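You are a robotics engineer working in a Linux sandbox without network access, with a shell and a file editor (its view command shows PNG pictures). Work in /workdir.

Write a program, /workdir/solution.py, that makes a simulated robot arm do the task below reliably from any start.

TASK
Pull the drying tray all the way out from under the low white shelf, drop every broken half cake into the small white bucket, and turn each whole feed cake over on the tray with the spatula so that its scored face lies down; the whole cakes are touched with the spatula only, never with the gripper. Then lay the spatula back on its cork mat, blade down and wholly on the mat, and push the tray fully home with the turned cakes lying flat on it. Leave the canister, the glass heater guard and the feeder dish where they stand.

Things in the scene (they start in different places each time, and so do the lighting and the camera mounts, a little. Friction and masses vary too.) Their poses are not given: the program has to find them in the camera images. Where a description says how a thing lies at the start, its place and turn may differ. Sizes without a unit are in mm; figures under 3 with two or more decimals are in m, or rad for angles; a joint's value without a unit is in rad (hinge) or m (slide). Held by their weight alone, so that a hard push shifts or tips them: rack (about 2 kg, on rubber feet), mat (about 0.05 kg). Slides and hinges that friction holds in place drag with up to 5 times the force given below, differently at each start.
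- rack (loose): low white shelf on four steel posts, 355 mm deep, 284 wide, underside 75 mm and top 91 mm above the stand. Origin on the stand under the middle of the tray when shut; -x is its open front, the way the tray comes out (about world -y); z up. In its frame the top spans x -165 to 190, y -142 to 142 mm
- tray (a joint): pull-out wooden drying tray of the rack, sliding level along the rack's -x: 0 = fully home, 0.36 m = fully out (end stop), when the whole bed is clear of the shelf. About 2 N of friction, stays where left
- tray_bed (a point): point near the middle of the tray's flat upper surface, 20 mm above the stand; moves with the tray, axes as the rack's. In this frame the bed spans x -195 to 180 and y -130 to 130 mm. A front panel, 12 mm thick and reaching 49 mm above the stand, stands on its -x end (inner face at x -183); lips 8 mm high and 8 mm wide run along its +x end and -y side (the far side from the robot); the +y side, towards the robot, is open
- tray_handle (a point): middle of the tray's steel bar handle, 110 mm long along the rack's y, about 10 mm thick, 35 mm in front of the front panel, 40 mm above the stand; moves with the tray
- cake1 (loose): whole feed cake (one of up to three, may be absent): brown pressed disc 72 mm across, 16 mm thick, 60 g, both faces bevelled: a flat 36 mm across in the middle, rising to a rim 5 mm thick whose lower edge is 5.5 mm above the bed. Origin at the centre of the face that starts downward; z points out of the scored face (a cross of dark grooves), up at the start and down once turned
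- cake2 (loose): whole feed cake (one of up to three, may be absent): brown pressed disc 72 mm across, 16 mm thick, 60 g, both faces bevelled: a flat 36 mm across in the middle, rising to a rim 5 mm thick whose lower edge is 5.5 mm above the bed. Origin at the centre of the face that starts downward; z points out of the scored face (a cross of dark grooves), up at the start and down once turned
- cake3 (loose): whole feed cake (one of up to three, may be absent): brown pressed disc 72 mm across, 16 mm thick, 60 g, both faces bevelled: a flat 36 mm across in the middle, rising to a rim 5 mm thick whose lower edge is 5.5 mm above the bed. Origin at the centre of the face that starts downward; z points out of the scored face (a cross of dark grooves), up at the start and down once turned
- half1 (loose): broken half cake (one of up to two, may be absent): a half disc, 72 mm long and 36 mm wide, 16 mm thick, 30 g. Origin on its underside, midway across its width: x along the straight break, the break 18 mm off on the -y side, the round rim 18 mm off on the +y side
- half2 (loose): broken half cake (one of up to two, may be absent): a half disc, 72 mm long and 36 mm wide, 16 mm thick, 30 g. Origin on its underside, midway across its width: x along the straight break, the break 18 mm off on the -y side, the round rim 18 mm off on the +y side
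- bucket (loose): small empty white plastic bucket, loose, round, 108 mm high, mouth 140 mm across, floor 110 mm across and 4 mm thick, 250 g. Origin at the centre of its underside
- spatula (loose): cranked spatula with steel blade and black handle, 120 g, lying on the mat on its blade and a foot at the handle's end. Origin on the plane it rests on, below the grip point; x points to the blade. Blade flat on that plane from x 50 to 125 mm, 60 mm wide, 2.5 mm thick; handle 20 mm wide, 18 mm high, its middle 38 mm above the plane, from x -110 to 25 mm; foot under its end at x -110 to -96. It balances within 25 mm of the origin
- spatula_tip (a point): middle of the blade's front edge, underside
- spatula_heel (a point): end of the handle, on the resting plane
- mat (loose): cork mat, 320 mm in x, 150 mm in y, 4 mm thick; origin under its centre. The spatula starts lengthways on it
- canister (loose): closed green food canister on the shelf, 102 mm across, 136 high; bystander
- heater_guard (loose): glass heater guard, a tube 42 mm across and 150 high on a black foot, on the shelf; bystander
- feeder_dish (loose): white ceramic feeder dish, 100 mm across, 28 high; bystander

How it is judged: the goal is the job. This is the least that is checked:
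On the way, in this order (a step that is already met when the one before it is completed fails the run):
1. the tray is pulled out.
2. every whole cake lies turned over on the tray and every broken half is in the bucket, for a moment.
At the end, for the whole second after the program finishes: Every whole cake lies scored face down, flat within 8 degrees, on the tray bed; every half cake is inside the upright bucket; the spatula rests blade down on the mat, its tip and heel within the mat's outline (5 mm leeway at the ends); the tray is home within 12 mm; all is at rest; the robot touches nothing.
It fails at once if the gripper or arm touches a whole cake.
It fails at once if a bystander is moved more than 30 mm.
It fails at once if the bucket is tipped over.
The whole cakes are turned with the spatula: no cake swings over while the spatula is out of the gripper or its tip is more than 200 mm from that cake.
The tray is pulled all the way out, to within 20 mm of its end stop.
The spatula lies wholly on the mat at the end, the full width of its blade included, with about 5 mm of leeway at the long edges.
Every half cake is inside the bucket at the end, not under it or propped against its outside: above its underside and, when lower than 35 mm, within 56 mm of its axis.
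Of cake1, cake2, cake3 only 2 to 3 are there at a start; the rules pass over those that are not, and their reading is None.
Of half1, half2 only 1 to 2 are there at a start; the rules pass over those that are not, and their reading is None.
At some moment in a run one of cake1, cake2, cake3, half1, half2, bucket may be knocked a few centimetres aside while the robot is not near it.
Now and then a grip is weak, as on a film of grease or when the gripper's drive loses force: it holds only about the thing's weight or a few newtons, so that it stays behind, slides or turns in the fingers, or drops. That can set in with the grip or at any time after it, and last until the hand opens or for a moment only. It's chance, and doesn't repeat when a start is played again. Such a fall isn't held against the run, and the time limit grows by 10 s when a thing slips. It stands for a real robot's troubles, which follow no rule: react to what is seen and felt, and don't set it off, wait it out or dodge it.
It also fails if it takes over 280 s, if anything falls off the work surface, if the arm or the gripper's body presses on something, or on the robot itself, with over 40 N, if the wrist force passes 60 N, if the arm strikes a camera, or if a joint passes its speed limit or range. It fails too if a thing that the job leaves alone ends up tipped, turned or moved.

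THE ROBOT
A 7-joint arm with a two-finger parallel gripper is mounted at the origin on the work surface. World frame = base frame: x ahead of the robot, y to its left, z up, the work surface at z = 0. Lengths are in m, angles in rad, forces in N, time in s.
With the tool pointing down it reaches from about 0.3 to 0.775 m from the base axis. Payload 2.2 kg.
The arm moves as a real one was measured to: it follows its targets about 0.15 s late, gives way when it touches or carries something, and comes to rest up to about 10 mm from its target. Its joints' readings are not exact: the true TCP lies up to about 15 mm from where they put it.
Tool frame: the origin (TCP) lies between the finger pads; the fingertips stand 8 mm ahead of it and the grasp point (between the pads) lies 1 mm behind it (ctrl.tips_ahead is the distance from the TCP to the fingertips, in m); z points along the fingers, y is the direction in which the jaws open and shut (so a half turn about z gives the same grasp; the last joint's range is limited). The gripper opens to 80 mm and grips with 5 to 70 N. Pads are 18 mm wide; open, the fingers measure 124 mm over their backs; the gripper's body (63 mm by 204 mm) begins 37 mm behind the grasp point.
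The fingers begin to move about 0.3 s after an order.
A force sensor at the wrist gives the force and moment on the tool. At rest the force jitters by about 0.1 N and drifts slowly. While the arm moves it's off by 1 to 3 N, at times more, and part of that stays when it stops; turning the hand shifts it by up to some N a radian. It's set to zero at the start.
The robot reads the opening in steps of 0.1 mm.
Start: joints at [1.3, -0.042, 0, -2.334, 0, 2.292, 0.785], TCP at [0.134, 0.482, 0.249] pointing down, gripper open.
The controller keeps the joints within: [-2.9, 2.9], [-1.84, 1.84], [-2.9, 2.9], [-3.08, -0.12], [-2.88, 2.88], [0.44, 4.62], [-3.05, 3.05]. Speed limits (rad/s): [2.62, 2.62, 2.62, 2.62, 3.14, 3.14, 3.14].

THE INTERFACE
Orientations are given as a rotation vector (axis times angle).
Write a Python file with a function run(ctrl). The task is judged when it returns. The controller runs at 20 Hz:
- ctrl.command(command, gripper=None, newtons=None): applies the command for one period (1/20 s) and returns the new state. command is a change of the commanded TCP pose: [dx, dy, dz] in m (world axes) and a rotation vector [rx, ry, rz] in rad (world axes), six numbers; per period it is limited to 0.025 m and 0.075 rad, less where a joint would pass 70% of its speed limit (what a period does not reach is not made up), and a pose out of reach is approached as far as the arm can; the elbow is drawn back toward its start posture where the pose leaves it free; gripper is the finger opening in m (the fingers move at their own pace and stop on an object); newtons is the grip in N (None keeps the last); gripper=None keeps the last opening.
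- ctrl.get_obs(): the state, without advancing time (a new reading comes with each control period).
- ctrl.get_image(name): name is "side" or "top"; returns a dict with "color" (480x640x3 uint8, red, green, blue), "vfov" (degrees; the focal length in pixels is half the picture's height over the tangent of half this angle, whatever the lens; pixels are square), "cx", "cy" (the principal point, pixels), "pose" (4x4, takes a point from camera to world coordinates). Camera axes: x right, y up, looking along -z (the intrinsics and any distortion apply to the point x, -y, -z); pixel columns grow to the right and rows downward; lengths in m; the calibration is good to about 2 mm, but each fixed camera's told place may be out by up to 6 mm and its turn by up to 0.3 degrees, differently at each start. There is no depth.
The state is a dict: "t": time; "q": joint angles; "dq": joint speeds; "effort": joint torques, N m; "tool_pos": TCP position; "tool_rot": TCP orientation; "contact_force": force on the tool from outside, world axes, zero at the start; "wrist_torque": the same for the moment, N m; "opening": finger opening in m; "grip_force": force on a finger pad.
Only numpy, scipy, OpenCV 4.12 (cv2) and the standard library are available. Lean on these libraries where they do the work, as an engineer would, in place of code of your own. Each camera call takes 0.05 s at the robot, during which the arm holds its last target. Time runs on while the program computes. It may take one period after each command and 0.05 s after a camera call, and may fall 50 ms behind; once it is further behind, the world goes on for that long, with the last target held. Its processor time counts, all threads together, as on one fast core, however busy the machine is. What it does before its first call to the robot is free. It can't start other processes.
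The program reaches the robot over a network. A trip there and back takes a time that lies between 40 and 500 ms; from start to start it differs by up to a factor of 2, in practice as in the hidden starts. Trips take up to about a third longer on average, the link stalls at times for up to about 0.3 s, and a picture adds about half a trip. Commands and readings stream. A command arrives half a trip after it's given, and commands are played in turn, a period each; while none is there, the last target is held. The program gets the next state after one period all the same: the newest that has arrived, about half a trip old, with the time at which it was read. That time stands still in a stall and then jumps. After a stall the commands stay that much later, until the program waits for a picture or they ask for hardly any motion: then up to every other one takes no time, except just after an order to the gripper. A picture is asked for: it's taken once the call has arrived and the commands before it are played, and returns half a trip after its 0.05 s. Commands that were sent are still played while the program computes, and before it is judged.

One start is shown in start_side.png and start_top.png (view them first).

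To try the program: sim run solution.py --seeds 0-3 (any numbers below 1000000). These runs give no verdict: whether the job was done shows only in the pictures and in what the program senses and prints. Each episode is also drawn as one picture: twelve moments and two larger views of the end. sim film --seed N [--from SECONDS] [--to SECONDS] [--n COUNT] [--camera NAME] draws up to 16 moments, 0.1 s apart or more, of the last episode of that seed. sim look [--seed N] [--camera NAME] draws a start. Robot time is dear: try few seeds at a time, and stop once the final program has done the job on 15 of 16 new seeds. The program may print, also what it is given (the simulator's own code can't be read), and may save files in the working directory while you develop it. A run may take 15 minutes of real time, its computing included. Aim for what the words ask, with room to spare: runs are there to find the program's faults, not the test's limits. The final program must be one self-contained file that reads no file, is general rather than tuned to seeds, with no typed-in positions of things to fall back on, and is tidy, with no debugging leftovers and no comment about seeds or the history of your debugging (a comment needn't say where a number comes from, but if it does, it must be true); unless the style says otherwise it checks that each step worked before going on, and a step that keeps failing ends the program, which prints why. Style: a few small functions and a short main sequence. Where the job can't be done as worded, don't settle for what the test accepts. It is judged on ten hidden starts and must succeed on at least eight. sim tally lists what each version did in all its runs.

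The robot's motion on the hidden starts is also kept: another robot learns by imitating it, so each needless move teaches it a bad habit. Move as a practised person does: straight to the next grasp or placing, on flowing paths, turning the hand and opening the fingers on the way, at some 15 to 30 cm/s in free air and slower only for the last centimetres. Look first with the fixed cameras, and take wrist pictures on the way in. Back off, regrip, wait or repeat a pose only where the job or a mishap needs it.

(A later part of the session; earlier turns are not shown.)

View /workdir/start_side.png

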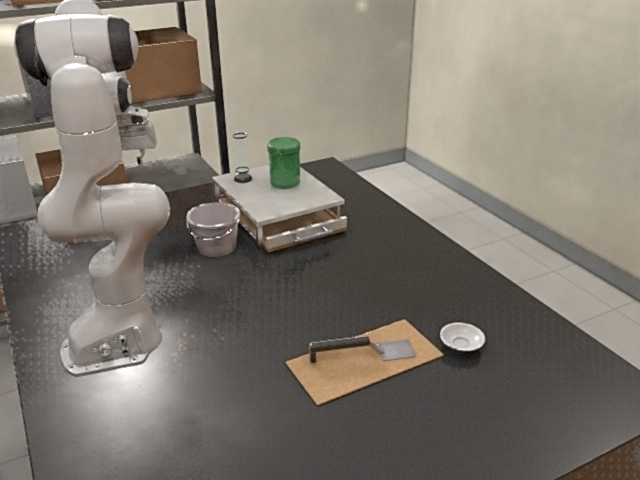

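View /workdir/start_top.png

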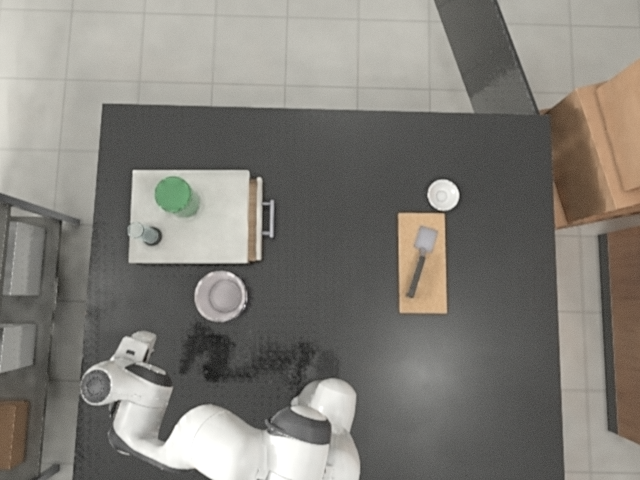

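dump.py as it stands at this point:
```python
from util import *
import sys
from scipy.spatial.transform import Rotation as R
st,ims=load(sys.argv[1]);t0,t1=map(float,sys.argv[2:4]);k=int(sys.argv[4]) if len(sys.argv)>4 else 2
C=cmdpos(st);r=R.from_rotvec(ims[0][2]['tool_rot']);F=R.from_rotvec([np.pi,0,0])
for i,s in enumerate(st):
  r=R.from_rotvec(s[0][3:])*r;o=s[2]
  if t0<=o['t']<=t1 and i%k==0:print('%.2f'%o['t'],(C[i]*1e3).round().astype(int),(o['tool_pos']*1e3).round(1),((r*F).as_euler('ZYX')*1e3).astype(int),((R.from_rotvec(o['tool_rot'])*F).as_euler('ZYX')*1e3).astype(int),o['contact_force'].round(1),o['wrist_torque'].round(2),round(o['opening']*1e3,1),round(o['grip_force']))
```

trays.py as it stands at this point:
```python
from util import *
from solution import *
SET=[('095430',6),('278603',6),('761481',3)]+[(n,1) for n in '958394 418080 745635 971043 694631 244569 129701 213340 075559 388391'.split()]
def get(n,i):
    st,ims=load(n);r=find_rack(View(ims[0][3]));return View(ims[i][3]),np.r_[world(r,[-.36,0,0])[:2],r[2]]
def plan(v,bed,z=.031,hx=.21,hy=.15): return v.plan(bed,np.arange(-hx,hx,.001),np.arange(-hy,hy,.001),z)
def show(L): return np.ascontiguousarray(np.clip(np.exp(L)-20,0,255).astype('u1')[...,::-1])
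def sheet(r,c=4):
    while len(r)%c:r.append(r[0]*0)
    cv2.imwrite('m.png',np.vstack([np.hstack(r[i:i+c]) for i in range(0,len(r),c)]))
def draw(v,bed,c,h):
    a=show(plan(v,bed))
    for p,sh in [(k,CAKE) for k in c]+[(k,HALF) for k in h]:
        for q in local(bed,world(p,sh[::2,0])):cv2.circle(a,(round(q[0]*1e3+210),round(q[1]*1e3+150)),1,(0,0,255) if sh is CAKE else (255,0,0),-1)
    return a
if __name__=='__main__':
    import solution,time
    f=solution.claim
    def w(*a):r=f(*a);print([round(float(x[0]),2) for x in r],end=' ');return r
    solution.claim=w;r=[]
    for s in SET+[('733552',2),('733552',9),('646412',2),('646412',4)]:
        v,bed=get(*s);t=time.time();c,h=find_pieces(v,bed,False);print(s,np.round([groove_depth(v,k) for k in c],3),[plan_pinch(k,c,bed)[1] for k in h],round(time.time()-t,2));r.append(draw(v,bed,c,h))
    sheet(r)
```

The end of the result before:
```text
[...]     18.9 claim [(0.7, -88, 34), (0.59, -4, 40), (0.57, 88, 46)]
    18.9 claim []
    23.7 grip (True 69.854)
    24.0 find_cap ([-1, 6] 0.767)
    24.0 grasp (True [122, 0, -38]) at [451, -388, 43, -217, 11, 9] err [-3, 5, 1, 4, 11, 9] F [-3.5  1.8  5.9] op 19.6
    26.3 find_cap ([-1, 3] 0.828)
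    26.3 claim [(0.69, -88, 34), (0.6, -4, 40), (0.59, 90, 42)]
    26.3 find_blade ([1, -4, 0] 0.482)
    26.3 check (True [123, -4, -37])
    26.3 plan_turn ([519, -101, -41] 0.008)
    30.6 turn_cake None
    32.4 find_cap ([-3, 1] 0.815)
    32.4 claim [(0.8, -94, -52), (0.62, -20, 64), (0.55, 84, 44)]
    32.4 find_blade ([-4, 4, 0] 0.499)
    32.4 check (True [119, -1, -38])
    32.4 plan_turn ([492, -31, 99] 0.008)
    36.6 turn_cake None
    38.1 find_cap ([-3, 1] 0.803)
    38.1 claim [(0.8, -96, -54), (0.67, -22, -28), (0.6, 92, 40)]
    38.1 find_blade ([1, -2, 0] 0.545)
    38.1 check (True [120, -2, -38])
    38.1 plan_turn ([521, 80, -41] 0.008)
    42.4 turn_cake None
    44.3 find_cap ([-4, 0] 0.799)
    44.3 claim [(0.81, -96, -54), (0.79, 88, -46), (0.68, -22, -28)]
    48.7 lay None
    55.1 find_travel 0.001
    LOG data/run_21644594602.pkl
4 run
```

```bash
cd /workdir; python3 dump.py 000784 50.5 55.6 3; cat > t12.py <<'E'
from trays import *
import sys
F=Rotation.from_rotvec([PI,0,0]);r=[]
for n in sys.argv[1:]:
    st,ims=load(n)
    for name,i,o,im in ims:
        if i<1 or not(.018<o['opening']<.021) or o['tool_pos'][2]<.08: continue
        v=View(im);c,sl=cap_frame(o);sh=find_cap(v,c-UP*.008,sl)[0];R=Rotation.from_rotvec(o['tool_rot'])*F;e=R.as_euler('ZYX');sg=np.sign(np.cos(e[0]))
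        p=o['tool_pos']+np.r_[sh,-.008];t=p+R.apply([sg*.122,0,-.038]);h=e[0]+PI*(sg<0);seen,sc=find_blade(v,t,h)
        a=show(v.plan((*t[:2],h),np.arange(-.1,.03,.0004),np.arange(-.05,.05,.0004),t[2]));q=local(np.r_[t[:2],h],seen)
        cv2.circle(a,(int((q[0]+.1)/.0004),int((q[1]+.05)/.0004)),3,(0,0,255),-1);cv2.line(a,(250,0),(250,40),(0,255,0));cv2.putText(a,'%d %s'%(e[1]*1e3,(q*1e3).round()),(0,20),0,.6,(0,255,255));r.append(a)
sheet(r,6)
E
python3 t12.py 727551 594602 000784
```

View /workdir/m.png

```text
50.53 [ 559 -292   99] [ 534.7 -310.6  101. ] [-3014     0     0] [-3064    17    -7] [ 1.6 -0.6  0.1] [-0.09 -0.03 -0.01] 6.0 0
50.69 [ 568 -282   99] [ 544.1 -299.8  102.3] [-2993     0     0] [-3041    21    -5] [ 0.9 -1.1 -0.7] [-0.08 -0.03 -0.01] 0.5 0
50.84 [ 577 -272   99] [ 553.2 -289.8  101.8] [-2973     0     0] [-3020    22    -5] [ 0.8 -0.1 -0. ] [-0.1  -0.04 -0.01] 0.5 0
50.98 [ 584 -265   93] [ 562.  -280.7  101.3] [-2959     0     0] [-3000    22    -5] [ 0.9  0.5 -1.2] [-0.09 -0.03 -0.  ] 0.5 0
51.13 [ 585 -264   77] [ 571.3 -271.   101. ] [-2956     0     0] [-2980    22    -5] [ 0.9  0.4 -0.9] [-0.09 -0.04 -0.01] 0.5 0
51.28 [ 585 -264   59] [ 579.2 -262.3   99. ] [-2956     0     0] [-2962    22    -5] [0.7 0.9 0.3] [-0.05 -0.1  -0.01] 0.5 0
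51.44 [ 586 -259   50] [ 580.  -257.9   87.1] [-2950     0     0] [-2954     9   -12] [1.4 1.2 0. ] [-0.06 -0.09 -0.01] 0.5 0
51.58 [ 586 -252   49] [ 577.4 -256.7   69.1] [-2938     0     0] [-2952    -6   -23] [ 1.  -0.7  0.3] [-0.11 -0.07  0.  ] 0.5 0
51.74 [ 587 -241   49] [ 577.6 -256.8   52.8] [-2922     0     0] [-2950   -10   -24] [ 0.5 -1.1 -0.6] [-0.32 -0.02  0.  ] 0.5 0
51.88 [ 589 -220   49] [ 579.5 -253.    48.7] [-2890     0     0] [-2942   -10   -24] [ 0.2 -0.8  0.8] [-0.25 -0.01 -0.  ] 0.5 0
52.03 [ 590 -193   49] [ 583.9 -243.6   48.9] [-2849     0     0] [-2927    -8   -24] [ 2.2 -0.5  1.3] [-0.3  -0.04 -0.01] 0.5 0
52.19 [ 592 -166   49] [ 588.8 -227.3   47.6] [-2807     0     0] [-2903    -9   -26] [ 1.5 -1.4 -0.1] [-0.25 -0.11 -0.01] 0.5 0
52.33 [ 594 -140   49] [ 591.3 -210.1   44.9] [-2764     0     0] [-2869   -12   -19] [-0.5 -9.9  1.3] [-2.04  0.26  0.05] 0.4 5
52.48 [ 596 -113   49] [ 593.5 -189.1   45. ] [-2720     0     0] [-2830   -13   -14] [-1.8 -9.8  2. ] [-2.2   0.35  0.07] 0.4 5
52.64 [598 -86  49] [ 596.3 -159.    47. ] [-2676     0     0] [-2785   -13   -14] [ -0.5 -10.    3.4] [-2.05  0.24  0.06] 0.4 5
52.78 [600 -60  49] [ 598.8 -132.4   49.1] [-2632     0     0] [-2744   -12   -13] [ 0.3 -9.6  4.2] [-1.98  0.09  0.05] 0.4 5
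52.94 [602 -33  49] [ 601.4 -104.5   51.2] [-2587     0     0] [-2698   -10   -11] [ 1.3 -9.6  5.5] [-1.96 -0.02  0.04] 0.4 5
53.09 [604  -6  49] [603.7 -78.   52.8] [-2543     0     0] [-2655    -9   -10] [ 0.2 -9.  10.2] [-1.94  0.05  0.04] 0.4 6
53.24 [606  20  49] [606.  -50.8  54.9] [-2499     0     0] [-2611    -7    -9] [-0.6 -9.1 10.9] [-1.87 -0.01 -0.  ] 0.4 7
53.39 [608  47  49] [608.3 -23.8  55.5] [-2455     0     0] [-2569    -3    -6] [ 6.3 -9.4  1.7] [-2.   -1.24 -0.09] 0.4 6
53.52 [610  73  49] [609.6  -0.5  55.5] [-2414     0     0] [-2530     0    -2] [ 7.1 -9.4  2.6] [-2.05 -1.46 -0.1 ] 0.4 6
53.68 [611  90  49] [610.1  27.2  55.6] [-2387     0     0] [-2484     2     0] [  7.8 -10.8   1. ] [-2.06 -1.61 -0.08] 0.4 5
53.84 [611  98  49] [611.6  54.7  55.6] [-2374     0     0] [-2438     6     2] [ 6.5 -9.7  1.9] [-1.99 -1.42 -0.08] 0.4 5
53.99 [612 105  49] [612.8  76.8  55.5] [-2363     0     0] [-2403    10     4] [ 7.8 -7.   3.4] [-1.65 -1.23 -0.08] 0.4 4
54.14 [612 112  49] [613.5  88.1  55.4] [-2351     0     0] [-2384    12     6] [ 5.3 -7.2  2.8] [-1.6  -1.08 -0.07] 0.4 4
54.29 [613 119  49] [614.   92.9  55.4] [-2341     0     0] [-2376    13     7] [ 5.6 -7.6  2.9] [-1.71 -0.97 -0.06] 0.4 4
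54.43 [613 123  49] [614.5  98.7  55.4] [-2335     0     0] [-2367    15     8] [ 5.2 -8.   3.5] [-1.75 -1.   -0.06] 0.4 5
54.58 [613 123  49] [615.2 106.   55.4] [-2335     0     0] [-2356    17     9] [ 5.2 -7.8  2.4] [-1.7  -0.99 -0.07] 0.4 5
54.73 [613 120  49] [615.8 112.4  55.4] [-2339     0     0] [-2346    19    10] [ 4.5 -6.5  3.7] [-1.58 -0.95 -0.09] 0.4 4
54.88 [612 112  49] [616.  114.6  55.4] [-2352     0     0] [-2343    20    10] [ 4.5 -6.8  3.4] [-1.5  -0.85 -0.07] 0.4 4
55.03 [612 102  49] [616.  114.4  55.3] [-2368     0     0] [-2343    19    10] [ 3.8 -5.   3.4] [-1.09 -0.67 -0.06] 0.4 3
55.18 [611  91  50] [615.8 113.8  55. ] [-2385     0     0] [-2344    18    10] [2.2 0.7 3.3] [ 0.07 -0.35  0.01] 0.5 3
55.34 [609  69  59] [615.7 112.8  54.7] [-2420     0     0] [-2346    17    10] [1.9 7.2 4.8] [ 1.41 -0.37  0.04] 0.5 4
55.48 [607  35  76] [615.9 109.8  54.4] [-2475     0     0] [-2356    17     8] [-0.8  9.1  8.1] [1.68 0.2  0.01] 0.5 5
```

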